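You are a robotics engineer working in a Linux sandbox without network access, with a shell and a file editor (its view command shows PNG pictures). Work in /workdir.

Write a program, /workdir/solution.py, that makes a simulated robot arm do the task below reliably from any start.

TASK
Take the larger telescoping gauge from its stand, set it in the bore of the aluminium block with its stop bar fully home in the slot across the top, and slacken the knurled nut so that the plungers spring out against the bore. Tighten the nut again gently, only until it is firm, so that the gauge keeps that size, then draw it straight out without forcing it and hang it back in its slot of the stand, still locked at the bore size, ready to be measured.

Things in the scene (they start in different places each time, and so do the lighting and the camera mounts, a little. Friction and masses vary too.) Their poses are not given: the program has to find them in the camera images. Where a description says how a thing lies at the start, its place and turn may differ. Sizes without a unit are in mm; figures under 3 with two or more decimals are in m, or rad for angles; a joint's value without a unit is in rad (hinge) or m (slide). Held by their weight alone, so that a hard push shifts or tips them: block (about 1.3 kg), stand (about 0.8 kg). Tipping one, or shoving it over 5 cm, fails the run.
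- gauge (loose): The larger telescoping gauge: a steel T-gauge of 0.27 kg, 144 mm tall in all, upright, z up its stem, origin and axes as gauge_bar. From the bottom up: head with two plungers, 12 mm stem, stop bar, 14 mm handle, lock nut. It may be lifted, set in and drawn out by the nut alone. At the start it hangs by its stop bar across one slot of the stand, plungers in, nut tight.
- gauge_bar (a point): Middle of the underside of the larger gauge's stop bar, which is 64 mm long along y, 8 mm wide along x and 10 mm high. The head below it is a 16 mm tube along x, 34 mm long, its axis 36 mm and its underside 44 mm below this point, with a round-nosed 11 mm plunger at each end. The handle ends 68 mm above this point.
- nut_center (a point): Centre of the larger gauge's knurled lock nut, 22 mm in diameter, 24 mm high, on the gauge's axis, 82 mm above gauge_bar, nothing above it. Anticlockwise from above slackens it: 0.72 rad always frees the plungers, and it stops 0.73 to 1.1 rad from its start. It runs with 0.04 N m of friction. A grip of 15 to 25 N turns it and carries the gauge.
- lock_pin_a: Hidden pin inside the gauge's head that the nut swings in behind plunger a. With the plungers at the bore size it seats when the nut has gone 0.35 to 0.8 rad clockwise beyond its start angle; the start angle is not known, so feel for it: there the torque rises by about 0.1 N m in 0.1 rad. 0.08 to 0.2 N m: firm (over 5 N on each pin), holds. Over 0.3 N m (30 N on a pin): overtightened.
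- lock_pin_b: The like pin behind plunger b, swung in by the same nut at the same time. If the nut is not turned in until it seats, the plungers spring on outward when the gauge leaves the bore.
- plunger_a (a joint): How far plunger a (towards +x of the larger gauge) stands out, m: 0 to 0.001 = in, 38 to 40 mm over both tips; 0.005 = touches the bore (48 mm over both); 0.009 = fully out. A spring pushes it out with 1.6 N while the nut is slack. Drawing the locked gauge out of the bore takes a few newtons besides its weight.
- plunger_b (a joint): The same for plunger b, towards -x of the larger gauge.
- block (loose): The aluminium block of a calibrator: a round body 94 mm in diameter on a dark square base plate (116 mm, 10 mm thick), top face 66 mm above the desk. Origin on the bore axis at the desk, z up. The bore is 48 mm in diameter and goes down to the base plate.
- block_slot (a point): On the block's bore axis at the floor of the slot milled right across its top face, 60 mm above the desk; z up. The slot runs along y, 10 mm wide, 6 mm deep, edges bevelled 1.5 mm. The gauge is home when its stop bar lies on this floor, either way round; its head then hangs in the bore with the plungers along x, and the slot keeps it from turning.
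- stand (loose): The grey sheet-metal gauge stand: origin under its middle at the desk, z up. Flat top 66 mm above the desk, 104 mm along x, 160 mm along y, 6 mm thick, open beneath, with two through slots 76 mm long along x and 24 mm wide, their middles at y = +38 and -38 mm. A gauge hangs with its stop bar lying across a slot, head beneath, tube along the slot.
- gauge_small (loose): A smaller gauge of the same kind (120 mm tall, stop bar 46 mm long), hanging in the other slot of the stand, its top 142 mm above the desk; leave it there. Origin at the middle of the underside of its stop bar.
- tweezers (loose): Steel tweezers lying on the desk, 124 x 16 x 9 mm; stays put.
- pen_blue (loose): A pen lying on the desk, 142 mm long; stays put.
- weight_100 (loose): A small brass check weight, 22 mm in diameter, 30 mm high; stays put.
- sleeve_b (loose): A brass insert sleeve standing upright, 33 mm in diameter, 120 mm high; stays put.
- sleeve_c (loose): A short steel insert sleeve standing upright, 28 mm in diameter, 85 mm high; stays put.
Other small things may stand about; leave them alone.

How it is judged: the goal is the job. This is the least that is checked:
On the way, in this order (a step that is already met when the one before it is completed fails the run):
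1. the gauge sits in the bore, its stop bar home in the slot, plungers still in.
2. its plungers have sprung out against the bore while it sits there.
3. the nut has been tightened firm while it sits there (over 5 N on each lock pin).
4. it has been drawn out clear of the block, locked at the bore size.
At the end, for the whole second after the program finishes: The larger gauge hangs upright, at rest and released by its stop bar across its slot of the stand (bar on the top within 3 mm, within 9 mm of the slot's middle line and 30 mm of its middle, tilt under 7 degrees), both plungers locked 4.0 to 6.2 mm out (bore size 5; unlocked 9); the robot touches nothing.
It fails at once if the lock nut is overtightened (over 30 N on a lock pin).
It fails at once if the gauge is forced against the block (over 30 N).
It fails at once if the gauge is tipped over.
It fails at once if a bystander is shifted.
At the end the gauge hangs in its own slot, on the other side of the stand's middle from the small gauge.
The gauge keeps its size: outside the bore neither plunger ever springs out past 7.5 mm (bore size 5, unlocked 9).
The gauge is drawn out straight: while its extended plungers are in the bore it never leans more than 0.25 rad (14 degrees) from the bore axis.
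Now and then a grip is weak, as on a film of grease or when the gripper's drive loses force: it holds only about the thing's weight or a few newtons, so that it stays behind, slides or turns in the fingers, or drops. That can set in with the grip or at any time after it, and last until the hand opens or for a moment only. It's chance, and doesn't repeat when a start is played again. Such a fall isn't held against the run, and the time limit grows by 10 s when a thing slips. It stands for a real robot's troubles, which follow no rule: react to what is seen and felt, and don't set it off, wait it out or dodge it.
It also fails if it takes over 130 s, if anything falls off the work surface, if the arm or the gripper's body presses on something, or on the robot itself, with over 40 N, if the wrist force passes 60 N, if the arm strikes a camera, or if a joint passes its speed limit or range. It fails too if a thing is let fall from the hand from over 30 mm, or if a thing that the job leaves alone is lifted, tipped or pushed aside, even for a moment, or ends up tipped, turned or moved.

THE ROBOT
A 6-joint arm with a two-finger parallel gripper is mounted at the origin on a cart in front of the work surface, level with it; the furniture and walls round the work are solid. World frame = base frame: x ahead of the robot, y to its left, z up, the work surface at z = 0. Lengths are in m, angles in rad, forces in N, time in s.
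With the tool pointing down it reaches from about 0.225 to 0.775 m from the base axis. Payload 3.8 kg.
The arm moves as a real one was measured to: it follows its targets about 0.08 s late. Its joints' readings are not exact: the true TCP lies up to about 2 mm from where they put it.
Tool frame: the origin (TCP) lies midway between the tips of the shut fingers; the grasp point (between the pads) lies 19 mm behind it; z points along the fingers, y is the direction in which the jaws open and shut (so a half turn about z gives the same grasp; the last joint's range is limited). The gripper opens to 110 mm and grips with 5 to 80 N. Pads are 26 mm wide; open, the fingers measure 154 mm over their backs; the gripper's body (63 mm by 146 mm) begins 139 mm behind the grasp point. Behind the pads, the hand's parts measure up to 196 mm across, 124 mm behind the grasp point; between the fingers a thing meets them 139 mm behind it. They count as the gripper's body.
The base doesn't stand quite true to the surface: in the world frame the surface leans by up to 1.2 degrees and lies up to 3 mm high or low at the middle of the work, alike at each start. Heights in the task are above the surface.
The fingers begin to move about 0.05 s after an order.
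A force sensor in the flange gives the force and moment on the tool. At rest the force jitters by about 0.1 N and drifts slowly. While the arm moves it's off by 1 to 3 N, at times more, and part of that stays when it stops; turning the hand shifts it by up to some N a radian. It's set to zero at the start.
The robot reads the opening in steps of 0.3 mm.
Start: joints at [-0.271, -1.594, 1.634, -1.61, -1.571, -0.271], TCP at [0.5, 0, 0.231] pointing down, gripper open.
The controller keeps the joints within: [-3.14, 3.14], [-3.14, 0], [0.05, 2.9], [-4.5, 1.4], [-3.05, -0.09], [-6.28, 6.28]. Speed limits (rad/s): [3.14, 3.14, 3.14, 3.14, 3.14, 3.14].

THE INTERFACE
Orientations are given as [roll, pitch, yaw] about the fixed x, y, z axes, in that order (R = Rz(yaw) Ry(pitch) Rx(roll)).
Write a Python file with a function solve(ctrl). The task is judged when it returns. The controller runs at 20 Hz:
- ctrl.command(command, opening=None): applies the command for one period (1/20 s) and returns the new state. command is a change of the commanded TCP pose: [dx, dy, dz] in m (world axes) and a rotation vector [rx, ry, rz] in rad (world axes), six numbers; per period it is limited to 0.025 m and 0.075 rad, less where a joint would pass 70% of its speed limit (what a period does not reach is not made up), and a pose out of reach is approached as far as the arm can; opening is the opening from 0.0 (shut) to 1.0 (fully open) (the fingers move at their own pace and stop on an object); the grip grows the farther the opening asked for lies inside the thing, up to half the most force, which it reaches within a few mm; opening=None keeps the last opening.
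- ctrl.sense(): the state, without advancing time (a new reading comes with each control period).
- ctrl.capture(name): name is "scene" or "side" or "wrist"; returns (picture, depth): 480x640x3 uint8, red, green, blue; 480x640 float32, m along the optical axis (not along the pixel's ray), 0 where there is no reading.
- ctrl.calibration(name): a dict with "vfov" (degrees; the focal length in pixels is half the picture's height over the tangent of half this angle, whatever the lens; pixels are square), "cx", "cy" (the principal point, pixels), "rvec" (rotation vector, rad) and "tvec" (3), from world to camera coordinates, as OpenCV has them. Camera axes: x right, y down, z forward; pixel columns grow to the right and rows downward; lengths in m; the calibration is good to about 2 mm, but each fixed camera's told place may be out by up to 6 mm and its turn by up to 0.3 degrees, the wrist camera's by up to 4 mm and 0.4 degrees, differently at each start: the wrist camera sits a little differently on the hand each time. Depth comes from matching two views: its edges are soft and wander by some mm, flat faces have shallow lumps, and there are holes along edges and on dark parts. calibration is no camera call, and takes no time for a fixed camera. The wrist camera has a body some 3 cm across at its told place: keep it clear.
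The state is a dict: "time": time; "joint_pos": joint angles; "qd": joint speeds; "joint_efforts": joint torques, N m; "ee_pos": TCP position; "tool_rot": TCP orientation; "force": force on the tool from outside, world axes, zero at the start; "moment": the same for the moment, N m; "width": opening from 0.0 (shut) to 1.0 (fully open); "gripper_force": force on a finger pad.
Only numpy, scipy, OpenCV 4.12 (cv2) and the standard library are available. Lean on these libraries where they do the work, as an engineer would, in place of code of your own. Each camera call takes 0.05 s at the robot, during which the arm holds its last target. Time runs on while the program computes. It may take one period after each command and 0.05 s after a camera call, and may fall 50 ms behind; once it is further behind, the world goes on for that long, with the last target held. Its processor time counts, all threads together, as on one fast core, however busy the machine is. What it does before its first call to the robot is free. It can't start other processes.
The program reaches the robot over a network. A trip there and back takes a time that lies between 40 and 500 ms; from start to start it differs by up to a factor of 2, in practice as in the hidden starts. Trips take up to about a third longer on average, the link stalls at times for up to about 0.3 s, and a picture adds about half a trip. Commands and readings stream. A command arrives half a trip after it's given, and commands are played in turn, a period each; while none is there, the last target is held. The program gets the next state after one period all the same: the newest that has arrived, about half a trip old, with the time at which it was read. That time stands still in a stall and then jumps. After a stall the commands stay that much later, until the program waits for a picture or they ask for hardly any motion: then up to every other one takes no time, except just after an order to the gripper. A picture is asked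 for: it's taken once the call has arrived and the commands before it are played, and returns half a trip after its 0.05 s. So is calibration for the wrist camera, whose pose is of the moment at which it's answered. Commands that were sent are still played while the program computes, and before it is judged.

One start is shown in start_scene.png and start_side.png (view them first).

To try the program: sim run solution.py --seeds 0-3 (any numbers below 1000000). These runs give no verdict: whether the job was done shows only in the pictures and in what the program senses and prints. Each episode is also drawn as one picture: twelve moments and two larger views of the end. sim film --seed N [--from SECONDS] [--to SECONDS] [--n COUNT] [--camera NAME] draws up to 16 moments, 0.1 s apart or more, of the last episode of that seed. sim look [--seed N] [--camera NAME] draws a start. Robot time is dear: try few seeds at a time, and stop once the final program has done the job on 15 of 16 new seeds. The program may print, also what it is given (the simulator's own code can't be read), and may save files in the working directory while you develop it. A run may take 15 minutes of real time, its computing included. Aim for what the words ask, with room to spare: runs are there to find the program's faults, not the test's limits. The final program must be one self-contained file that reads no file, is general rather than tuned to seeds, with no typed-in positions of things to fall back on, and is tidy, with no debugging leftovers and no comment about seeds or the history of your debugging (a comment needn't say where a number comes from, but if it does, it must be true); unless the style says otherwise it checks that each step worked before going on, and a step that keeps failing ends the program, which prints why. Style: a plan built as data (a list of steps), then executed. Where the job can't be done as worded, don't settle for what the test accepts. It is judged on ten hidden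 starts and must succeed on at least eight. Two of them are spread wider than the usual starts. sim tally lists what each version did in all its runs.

View /workdir/start_scene.png

View /workdir/start_side.png

```bash
cd /workdir; ls -la; sim --help; sim run --help; sim look --help; sim film --help; nproc; python3 -c "import cv2,scipy,numpy;print(cv2.__version__,scipy.__version__,numpy.__version__)"; python3 -c "import matplotlib"
```

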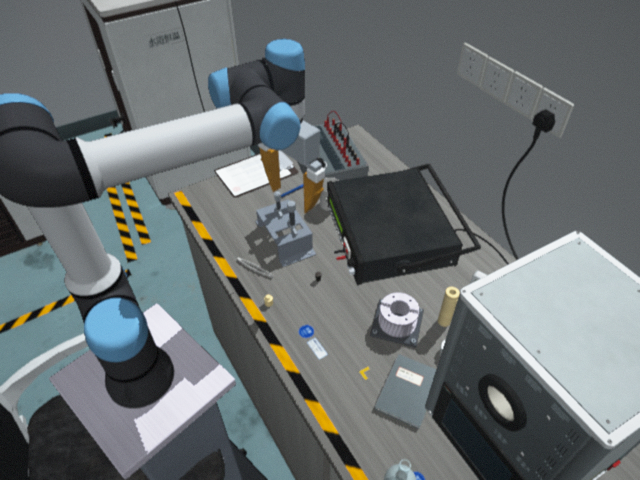

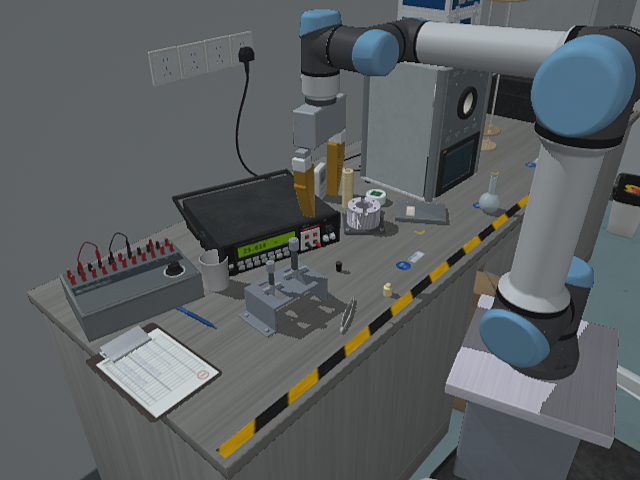

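```text
total 880
drwxr-xr-x  3 agent agent   4096 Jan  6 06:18 .
drwxr-xr-x 23 root  root    4096 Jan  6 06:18 ..
drwxr-xr-x  2 agent agent   4096 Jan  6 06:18 pics
-rw-r--r--  1 agent agent 504206 Jan  1  1970 start_scene.png
-rw-r--r--  1 agent agent 380867 Jan  1  1970 start_side.png
usage: sim [-h] {run,look,film,tally} ...

positional arguments:
  {run,look,film,tally}

options:
  -h, --help            show this help message and exit
usage: sim run [-h] [--seeds SEEDS] [--film] program

positional arguments:
  program

options:
  -h, --help     show this help message and exit
  --seeds SEEDS
  --film
usage: sim look [-h] [--seed SEED] [--camera CAMERA]

options:
  -h, --help       show this help message and exit
  --seed SEED
  --camera CAMERA
usage: sim film [-h] [--seed SEED] [--from START] [--to STOP] [--n N]
                [--camera CAMERA]

options:
  -h, --help       show this help message and exit
  --seed SEED
  --from START
  --to STOP
  --n N
  --camera CAMERA
4
4.12.0 1.16.1 2.3.5
Traceback (most recent call last):
  File "<string>", line 1, in <module>
    import matplotlib
ModuleNotFoundError: No module named 'matplotlib'
```

```bash
cd /workdir; for s in 0 1 2 3 4 5; do sim look --seed $s; done; sim look --seed 0 --camera wrist; ls pics
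```

```text
picture: /workdir/pics/look_1.png
picture: /workdir/pics/look_2.png
picture: /workdir/pics/look_3.png
picture: /workdir/pics/look_4.png
picture: /workdir/pics/look_5.png
picture: /workdir/pics/look_6.png
picture: /workdir/pics/look_7.png
look_1.png
look_2.png
look_3.png
look_4.png
look_5.png
look_6.png
look_7.png
```

```bash
cd /workdir; python3 -c "
import cv2,numpy as np
ims=[cv2.imread(f'pics/look_{i}.png') for i in range(1,8)]
print([i.shape for i in ims])
cv2.imwrite('m.png',np.vstack([np.hstack(ims[0:3]),np.hstack(ims[3:6])]))"
```

View /workdir/m.png

View /workdir/pics/look_7.png

```text
[(480, 640, 3), (480, 640, 3), (480, 640, 3), (480, 640, 3), (480, 640, 3), (480, 640, 3), (480, 640, 3)]
```

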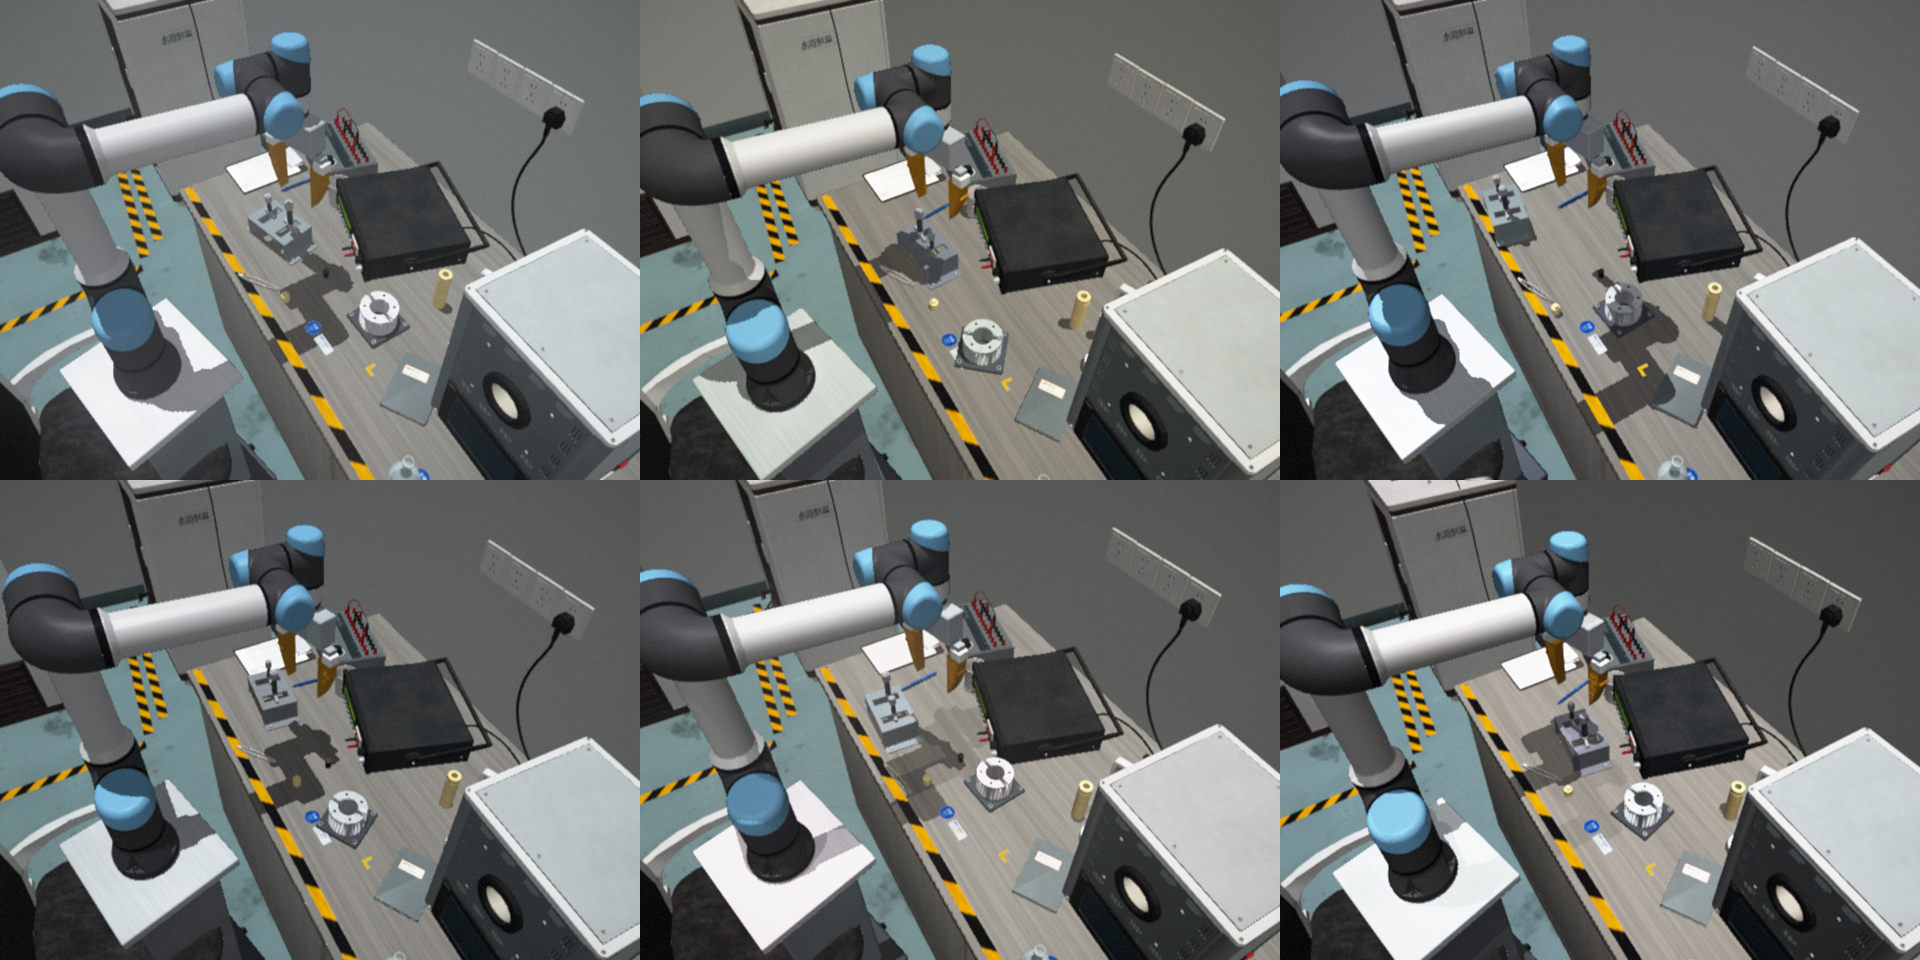

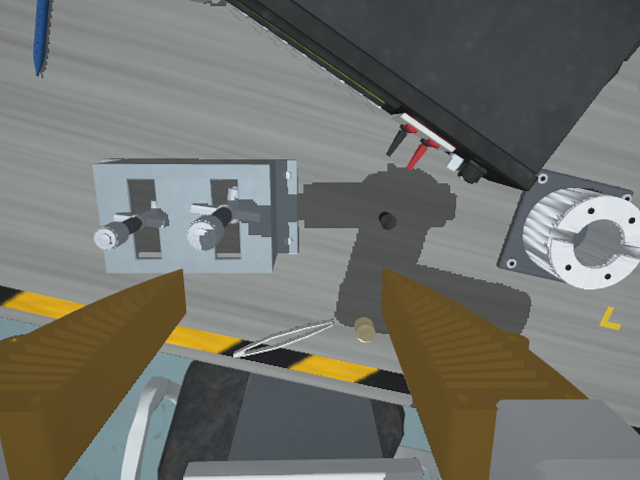

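```bash
cd /workdir; mkdir -p data; cat > probe0.py <<'E'
import numpy as np, pickle, time, os
def solve(ctrl):
    s=ctrl.sense(); print(s)
    d={}
    for n in ("scene","side","wrist"):
        im,dp=ctrl.capture(n); c=ctrl.calibration(n); d[n]=(im,dp,c,ctrl.sense()); print(n,c,ctrl.sense()['time'])
    k=len(os.listdir('/workdir/data'))
    pickle.dump(d,open(f'/workdir/data/p0_{k}_{int(time.time()*1000)%100000}.pkl','wb'))
E
sim run probe0.py --seeds 0-2; ls data
```

```text
seed 0: ran (3.22 s)
  peaks (forces smoothed over 0.04 s; joint_speed as a share of its limit): {'wrist_N': 0.05, 'joint_speed': 0.0}
  printed:
    {'time': 0.0, 'joint_pos': array([-0.271308, -1.594296,  1.6338  , -1.610304, -1.5708  , -0.271308]), 'qd': array([ 6.31399838e-04, -1.98257425e-04, -1.46898838e-03, -1.62285707e-04,
           -9.49826021e-04,  1.13218659e-05]), 'joint_efforts': array([-5.90923909e-02, -2.39343710e+01, -2.45266509e+01, -2.79162344e+00,
           -3.51896604e-02,  1.80468677e-03]), 'ee_pos': array([4.99999206e-01, 3.16463611e-06, 2.31101482e-01]), 'tool_rot': array([-3.14158813e+00,  2.55445470e-06,  3.14159265e+00]), 'force': array([0., 0., 0.]), 'moment': array([-5.57705091e-05, -7.84708880e-04,  4.74678562e-04]), 'gripper_force': 0.0, 'width': 0.9995113122171946}
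    scene {'vfov': 50.30489381222085, 'cx': 321.47085715672523, 'cy': 243.1821866953201, 'rvec': array([ 2.21215658, -0.93240164,  0.35210614]), 'tvec': array([-0.40321161,  0.29928606,  1.20409755])} 0.3583
    side {'vfov': 47.47051184493321, 'cx': 320.36867295888095, 'cy': 240.90095856399148, 'rvec': array([ 0.53073314, -2.4927461 ,  1.39546354]), 'tvec': array([0.4353522 , 0.22580474, 1.14090978])} 0.9333
    wrist {'vfov': 59.838040029031546, 'cx': 318.82130277048725, 'cy': 240.78617887902163, 'rvec': array([-2.09007944,  2.08893395,  0.26202429]), 'tvec': array([-0.01989027,  0.4518341 ,  0.58213206])} 1.7667
seed 1: ran (3.29 s, 0.07 s of it while the program computed)
  peaks (forces smoothed over 0.04 s; joint_speed as a share of its limit): {'wrist_N': 0.05, 'joint_speed': 0.0}
  printed:
    {'time': 0.0, 'joint_pos': array([-0.271296, -1.594296,  1.6338  , -1.610304, -1.5708  , -0.271296]), 'qd': array([-6.96642643e-05,  2.95943873e-04, -1.31946350e-03,  2.17453970e-04,
            1.00101654e-03,  8.95903766e-04]), 'joint_efforts': array([-5.81328334e-02, -2.39401734e+01, -2.45244608e+01, -2.79096630e+00,
           -3.02999693e-02,  4.15534003e-03]), 'ee_pos': array([4.99999206e-01, 9.16462658e-06, 2.31101482e-01]), 'tool_rot': array([-3.14158813e+00,  2.55450898e-06,  3.14159265e+00]), 'force': array([0., 0., 0.]), 'moment': array([0.00909522, 0.00606313, 0.00342718]), 'gripper_force': 0.0, 'width': 0.9995113122171946}
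    scene {'vfov': 50.30489381222085, 'cx': 321.47085715672523, 'cy': 243.1821866953201, 'rvec': array([ 2.21645473, -0.90906706,  0.37461921]), 'tvec': array([-0.41773738,  0.31983316,  1.18338252])} 0.4333
    side {'vfov': 47.47051184493321, 'cx': 320.36867295888095, 'cy': 240.90095856399148, 'rvec': array([ 0.51888552, -2.52239072,  1.38276292]), 'tvec': array([0.43342221, 0.22332966, 1.16289057])} 0.9417
    wrist {'vfov': 59.838040029031546, 'cx': 318.82130277048725, 'cy': 240.78617887902163, 'rvec': array([-2.09007925,  2.08893376,  0.26202463]), 'tvec': array([-0.01989282,  0.45183289,  0.58213551])} 1.8167
seed 2: ran (3.19 s)
  peaks (forces smoothed over 0.04 s; joint_speed as a share of its limit): {'wrist_N': 0.05, 'joint_speed': 0.0}
  printed:
    {'time': 0.0, 'joint_pos': array([-0.271296, -1.594296,  1.6338  , -1.610304, -1.5708  , -0.271296]), 'qd': array([-0.00019609, -0.00033702,  0.00019094,  0.00062543,  0.00050979,
           -0.00073413]), 'joint_efforts': array([-5.90764948e-02, -2.39440739e+01, -2.45268238e+01, -2.79171165e+00,
           -3.47881512e-02, -3.15269144e-03]), 'ee_pos': array([4.99999206e-01, 9.16462658e-06, 2.31101482e-01]), 'tool_rot': array([-3.14158813e+00,  2.55450898e-06,  3.14159265e+00]), 'force': array([0., 0., 0.]), 'moment': array([-0.00013962,  0.00132134,  0.00099641]), 'gripper_force': 0.0, 'width': 0.9995113122171946}
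    scene {'vfov': 50.30489381222085, 'cx': 321.47085715672523, 'cy': 243.1821866953201, 'rvec': array([ 2.22884194, -0.90290516,  0.3737924 ]), 'tvec': array([-0.41705563,  0.28968099,  1.21008872])} 0.35
    side {'vfov': 47.47051184493321, 'cx': 320.36867295888095, 'cy': 240.90095856399148, 'rvec': array([ 0.53192922, -2.49661862,  1.37022536]), 'tvec': array([0.46873061, 0.22688206, 1.14089096])} 0.85
    wrist {'vfov': 59.838040029031546, 'cx': 318.82130277048725, 'cy': 240.78617887902163, 'rvec': array([-2.09007949,  2.08893388,  0.26202456]), 'tvec': array([-0.01989963,  0.45182788,  0.5821405 ])} 1.7333
3 run
p0_0_44422.pkl
p0_1_44554.pkl
p0_2_44611.pkl
```

```bash
cd /workdir; cat > util.py <<'E'
import numpy as np, cv2, pickle, glob
from scipy.spatial.transform import Rotation as Rot
def cam(c):
    f=240/np.tan(np.radians(c['vfov'])/2); R=Rot.from_rotvec(c['rvec']).as_matrix(); return f,R,-R.T@np.asarray(c['tvec'])
def cloud(dp,c):
    f,R,o=cam(c); v,u=np.mgrid[:480,:640]
    P=np.stack([(u-c['cx'])/f*dp,(v-c['cy'])/f*dp,dp],-1)@R+o
    return P
def hcol(z,lo,hi,ok):
    im=cv2.applyColorMap(np.clip((z-lo)/(hi-lo)*255,0,255).astype(np.uint8),cv2.COLORMAP_TURBO); im[~ok]=0; return im
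E
python3 -c "
from util import *
d=pickle.load(open(sorted(glob.glob('data/p0*'))[0],'rb'))
rows=[]
for n in d:
    im,dp,c,s=d[n]; P=cloud(dp,c); f,R,o=cam(c); print(n,f,o,R)
    rows.append(np.vstack([im[...,::-1],hcol(P[...,2],-.02,.2,dp>0)]))
cv2.imwrite('m.png',np.hstack(rows))
"
```

View /workdir/m.png

```text
scene 511.1266517096523 [-0.12756508 -0.721701    1.06773909] [[ 0.7116117  -0.70257163  0.00137443]
 [-0.49955889 -0.50736038 -0.70215836]
 [ 0.49401387  0.49897749 -0.71201949]]
side 545.8224658124701 [0.03016305 0.95842822 0.81887176] [[-0.91391954 -0.40534106 -0.02120638]
 [-0.20013425  0.49546297 -0.84525897]
 [ 0.35312514 -0.76825456 -0.53393592]]
wrist 417.05235711467975 [ 0.58120722 -0.02005493  0.45301921] [[ 4.33919446e-04 -9.99999488e-01 -9.14528131e-04]
 [-9.69245124e-01 -6.45636783e-04  2.46096471e-01]
 [-2.46096935e-01  7.79615887e-04 -9.69244907e-01]]
```

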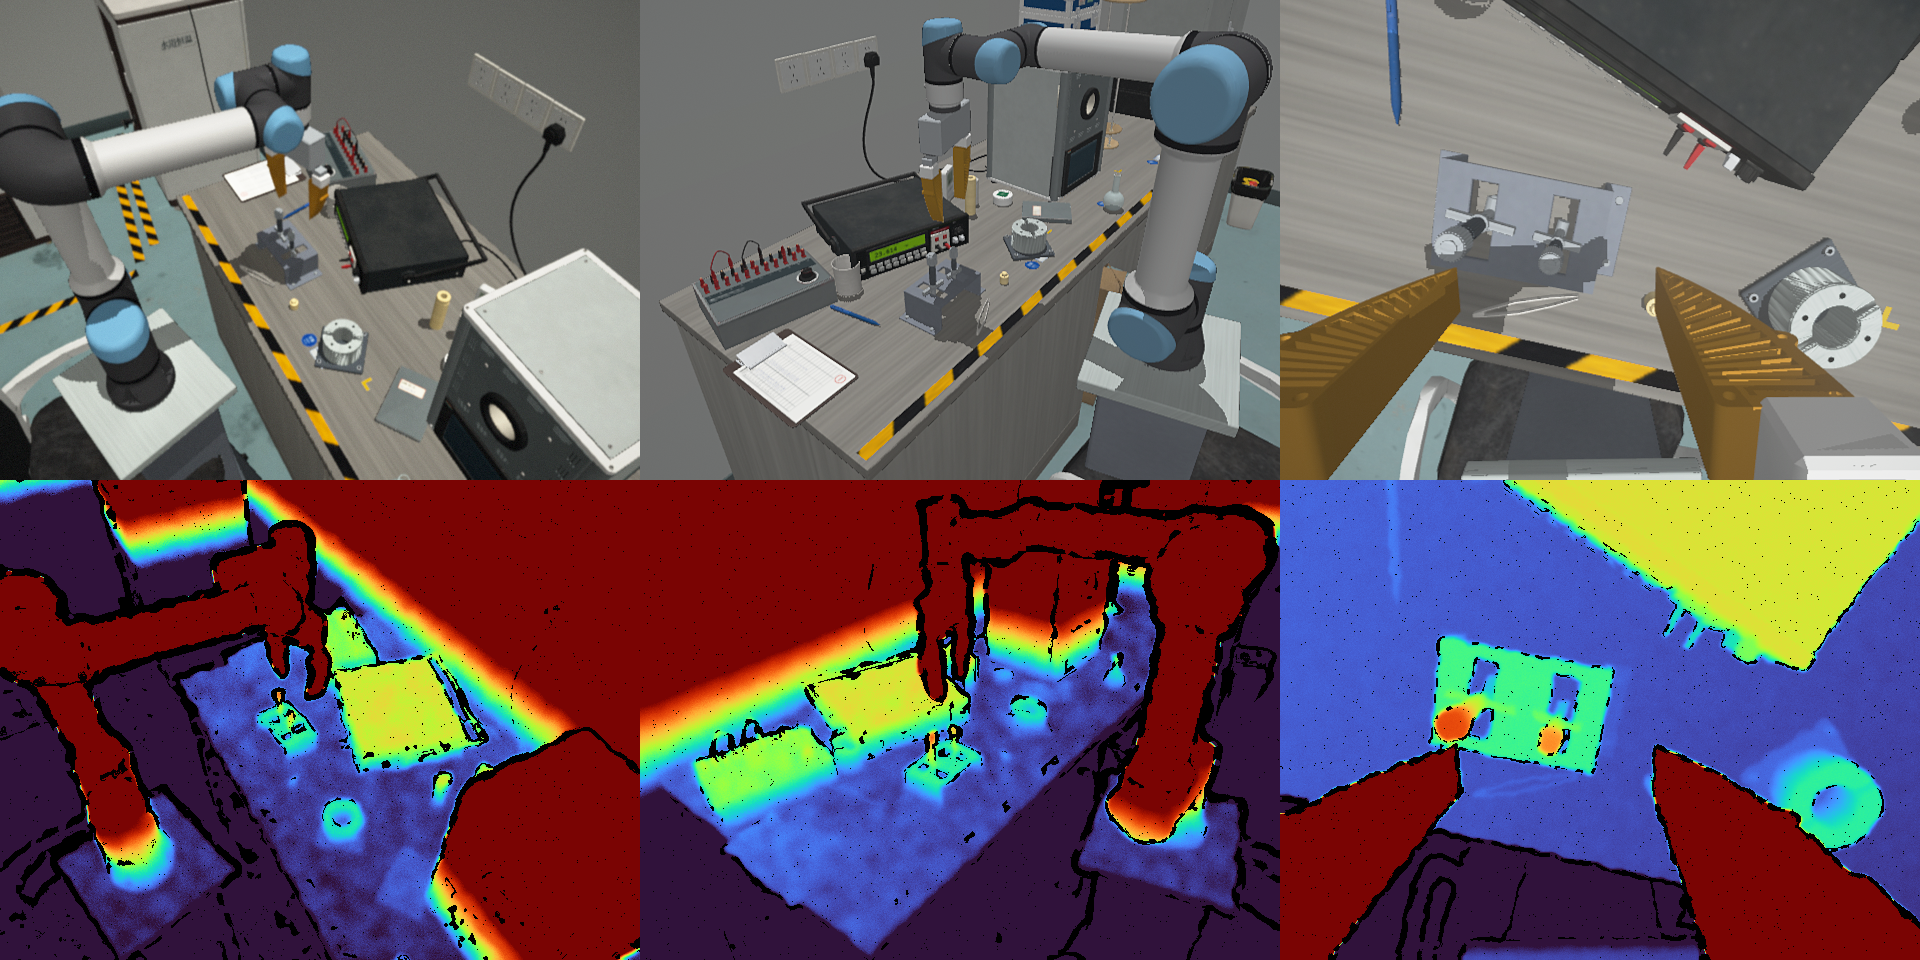

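```bash
cd /workdir; python3 -c "
from util import *
rows=[]
for fn in sorted(glob.glob('data/p0*')):
  d=pickle.load(open(fn,'rb')); r=[]
  for n in d:
    im,dp,c,s=d[n]; P=cloud(dp,c)[dp>0]; 
    P=P[(P[:,0]>0.15)&(P[:,0]<.95)&(abs(P[:,1])<.6)&(P[:,2]<(.5))]
    H=np.full((200,300),-1.); np.maximum.at(H,(((.95-P[:,0])/.004).astype(int),((.6-P[:,1])/.004).astype(int)),P[:,2])
    r.append(cv2.resize(hcol(H,-.02,.2,H>-1),None,fx=2,fy=2,interpolation=0))
    if n=='scene': print(np.percentile(P[(P[:,1]<-.45)&(P[:,0]>.5),2],[90,99]))
  rows.append(np.hstack(r))
cv2.imwrite('m.png',np.vstack(rows))
"
```

View /workdir/m.png

```text
[0.46449183 0.49582593]
[0.46473481 0.49636641]
[0.4671882  0.49641379]
```

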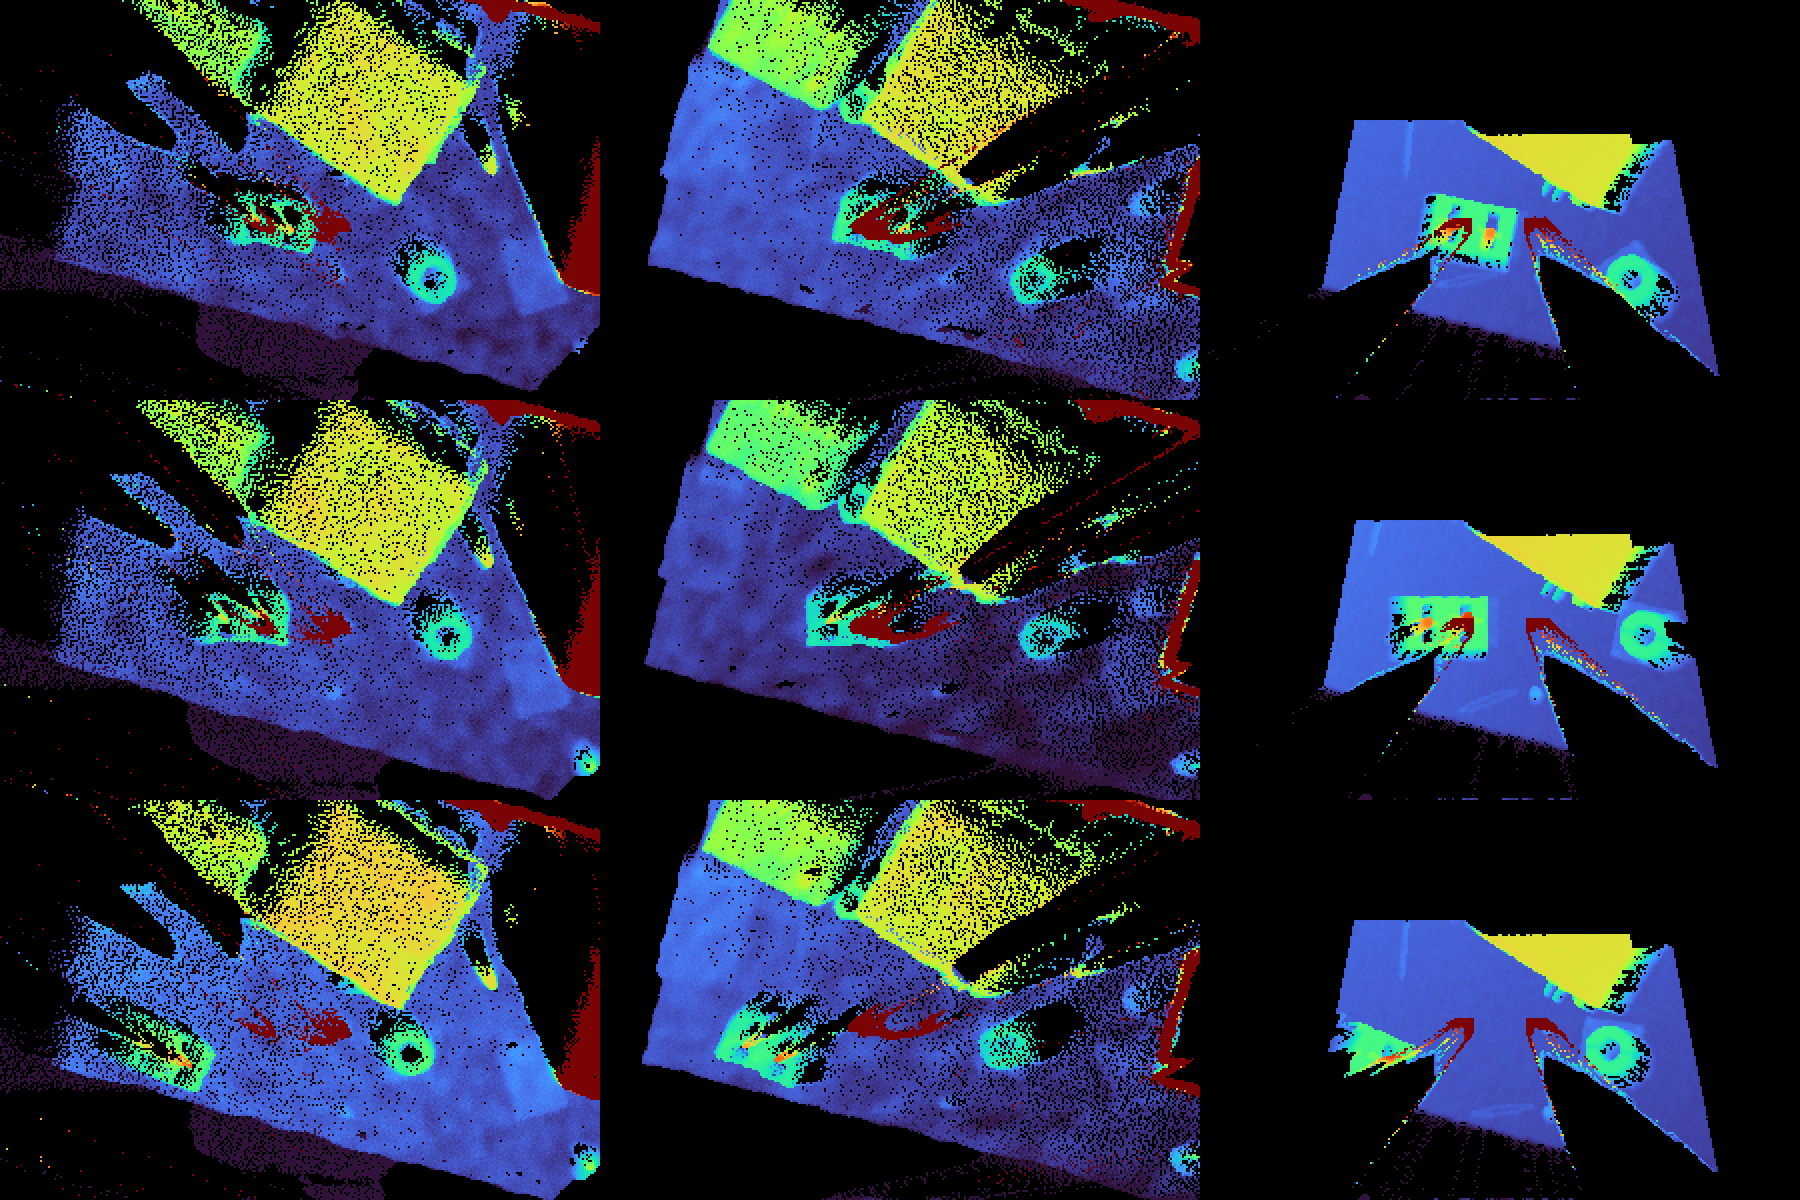

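```bash
cd /workdir; cat > base.py <<'E'
import cv2
import numpy as np
from scipy.optimize import least_squares
from scipy.spatial.transform import Rotation as Rot
DT=0.05
class View:
    def __init__(self, picture, depth, calib, R=None, origin=None):
        self.picture, self.depth = picture, depth
        self.f = 240 / np.tan(np.radians(calib["vfov"]) / 2)
        self.c = np.array([calib["cx"], calib["cy"]])
        self.R = Rot.from_rotvec(calib["rvec"]).as_matrix().T
        self.origin = -self.R @ np.asarray(calib["tvec"])
    def cloud(self, step=1):
        v, u = np.mgrid[0:480:step, 0:640:step]
        d = self.depth[::step, ::step]
        ok = d > 0
        rays = np.stack([(u[ok] - self.c[0]) / self.f, (v[ok] - self.c[1]) / self.f, np.ones(ok.sum())], 1)
        return (rays * d[ok][:, None]) @ self.R.T + self.origin
def fit_desk(P):
    r=np.hypot(P[:,0],P[:,1])
    P=P[(r>.25)&(r<.8)&(P[:,0]>.2)&(abs(P[:,2])<.03)]
    A=np.c_[P[:,:2],np.ones(len(P))]
    k=np.array([0,0,np.median(P[:,2])])
    for tol in (.015,.008,.004,.003):
        ok=abs(P[:,2]-A@k)<tol
        k=np.linalg.lstsq(A[ok],P[ok,2],rcond=None)[0]
    return k
CELL=.004; X0=np.array([.1,-.7]); SH=(200,350)
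def rough(views):
    top=np.zeros(SH,np.float32); other=np.zeros(SH,np.float32)
    for v in views:
        P=v.cloud(); k=fit_desk(P[::7]); h=P[:,2]-P[:,:2]@k[:2]-k[2]
        ij=np.floor((P[:,:2]-X0)/CELL).astype(int); ins=((ij>=0)&(ij<SH)).all(1)
        for m,sel in ((top,abs(h-.064)<.011),(other,(abs(h)<.02)|((h>.085)&(h<.2)))):
            g=np.zeros(SH,np.float32); g[tuple(ij[ins&sel].T)]=1; m+=g
    E=np.clip(top,0,1)-np.clip(other,0,1)*(top==0)
    x,y=np.mgrid[-30:31,-30:31]*CELL; r=np.hypot(x,y)
    def best(inside,outside):
        S=cv2.filter2D(E,-1,(inside/inside.sum()-outside/outside.sum()).astype(np.float32))
        i=np.unravel_index(S.argmax(),SH); return S[i],X0+(np.array(i)+.5)*CELL
    b=best((r>.026)&(r<.045),((r>.055)&(r<.075))|(r<.016))
    ss=[]
    for a in np.arange(-np.pi/2,np.pi/2,np.pi/24):
        u=x*np.cos(a)+y*np.sin(a); w=-x*np.sin(a)+y*np.cos(a); d=np.maximum(abs(u)-.052,abs(w)-.08)
        ss.append((*best((d<0)&(d>-.016),(d>.006)&(d<.022)),a))
    return b,max(ss,key=lambda t:t[0]),E
def down(yaw,tilt=Rot.identity()):
    return tilt*Rot.from_euler('xyz',[np.pi,0,np.pi+yaw])
class Arm:
    def __init__(s,ctrl):
        s.ctrl=ctrl; s.s=ctrl.sense(); s.p=np.array(s.s['ee_pos']); s.yaw=0.; s.R=Rot.from_euler('xyz',s.s['tool_rot']); s.tilt=Rot.identity(); s.log=[]
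    def step(s,p=None,yaw=None,opening=None):
        p=s.p if p is None else np.array(p); s.yaw=s.yaw if yaw is None else yaw
        R=down(s.yaw,s.tilt)
        s.s=s.ctrl.command(np.r_[p-s.p,(R*s.R.inv()).as_rotvec()],opening); s.p=p; s.R=R; s.log.append((s.s,s.p,s.yaw))
    def move(s,p,yaw=None,v=.25,w=1.3):
        yaw=s.yaw if yaw is None else yaw; p0,y0=s.p,s.yaw; p=np.array(p)
        n=int(np.ceil(max(np.linalg.norm(p-p0)/v,abs(yaw-y0)/w,.1)*1.5/DT))
        for t in np.arange(1,n+1)/n:
            u=t*t*(3-2*t); s.step(p0+(p-p0)*u,y0+(yaw-y0)*u)
    def hold(s,t,opening=None):
        for _ in range(round(t/DT)): s.step(opening=opening)
E
python3 -c "
from base import *; import pickle,glob,time
o=[]
for fn in sorted(glob.glob('data/p0*')):
  d=pickle.load(open(fn,'rb')); V=[View(*d[n][:3]) for n in d]; t=time.time()
  b,s,E=rough(V); print(b,s,time.time()-t,[fit_desk(v.cloud()).round(4) for v in V]); o.append((E*127+127).astype(np.uint8))
cv2.imwrite('m.png',np.hstack(o))
"
cat > probe1.py <<'E'
exec(open('/workdir/base.py').read())
import pickle,time
def solve(ctrl):
    a=Arm(ctrl); d={}
    def snap(key,n='wrist'):
        im,dp=ctrl.capture(n); s=ctrl.sense(); c=ctrl.calibration(n); d[key]=(im,dp,c,s); return View(im,dp,c)
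    V=[snap(n,n) for n in ('scene','side','wrist')]
    b,s,_=rough(V); print(b,s)
    k=fit_desk(V[2].cloud())
    for i,y in enumerate((0,np.pi/2,np.pi)):
        a.move([*b[1],.19],y-np.pi/2); a.hold(.3); snap(f'b{i}')
    for i,y in enumerate((np.pi,np.pi/2,0)):
        a.move([*s[1],.2],s[2]+y-np.pi/2); a.hold(.3); snap(f's{i}')
    a.hold(2,opening=0); snap('shut')
    d['log']=a.log
    pickle.dump(d,open(f'/workdir/data/p1_{b[1][0]:.3f}_{b[1][1]:.3f}.pkl','wb'))
E
sim run probe1.py --seeds 0-3
```

```text
(np.float32(1.8499097), array([ 0.39 , -0.266])) (np.float32(1.7736433), array([0.494, 0.054]), np.float64(-0.1308996938995739)) 1.8792824745178223 [array([ 0.017 ,  0.0086, -0.0132]), array([ 0.0167,  0.0035, -0.0103]), array([ 0.0115,  0.0125, -0.0059])]
(np.float32(1.9132007), array([ 0.478, -0.294])) (np.float32(1.8887596), array([0.506, 0.106]), np.float64(8.881784197001252e-16)) 1.5449702739715576 [array([ 0.0185,  0.0096, -0.0114]), array([ 0.0185,  0.006 , -0.0205]), array([ 0.0117,  0.0164, -0.0038])]
(np.float32(1.801085), array([ 0.45 , -0.218])) (np.float32(1.6220367), array([0.45 , 0.266]), np.float64(-0.3926990816987235)) 2.3411738872528076 [array([ 0.0164,  0.0111, -0.0017]), array([ 0.0217,  0.0093, -0.0143]), array([ 0.0136,  0.0077, -0.007 ])]
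seed 0: ran (25.37 s, 0.7 s of it while the program computed)
  peaks (forces smoothed over 0.04 s; joint_speed as a share of its limit): {'wrist_N': 1.12, 'joint_speed': 0.4}
  printed:
    (np.float32(1.9132007), array([ 0.478, -0.294])) (np.float32(1.8887596), array([0.506, 0.106]), np.float64(8.881784197001252e-16))
seed 1: ran (25.27 s, 0.55 s of it while the program computed)
  peaks (forces smoothed over 0.04 s; joint_speed as a share of its limit): {'wrist_N': 0.99, 'joint_speed': 0.4}
  printed:
    (np.float32(1.8625679), array([ 0.39 , -0.266])) (np.float32(1.7920008), array([0.494, 0.054]), np.float64(-0.1308996938995739))
seed 2: ran (26.22 s, 0.67 s of it while the program computed)
  peaks (forces smoothed over 0.04 s; joint_speed as a share of its limit): {'wrist_N': 1.62, 'joint_speed': 0.4}
  printed:
    (np.float32(1.801085), array([ 0.45 , -0.218])) (np.float32(1.6220367), array([0.45 , 0.266]), np.float64(-0.3926990816987235))
seed 3: ran (24.93 s, 0.53 s of it while the program computed)
  peaks (forces smoothed over 0.04 s; joint_speed as a share of its limit): {'wrist_N': 0.89, 'joint_speed': 0.4}
  printed:
    (np.float32(1.9168174), array([ 0.41 , -0.258])) (np.float32(1.7280172), array([0.534, 0.194]), np.float64(-0.3926990816987235))
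seed 0 drawn, picture: /workdir/pics/film_7_0.png
seed 1 drawn, picture: /workdir/pics/film_7_1.png
seed 2 drawn, picture: /workdir/pics/film_7_2.png
seed 3 drawn, picture: /workdir/pics/film_7_3.png
4 run
```

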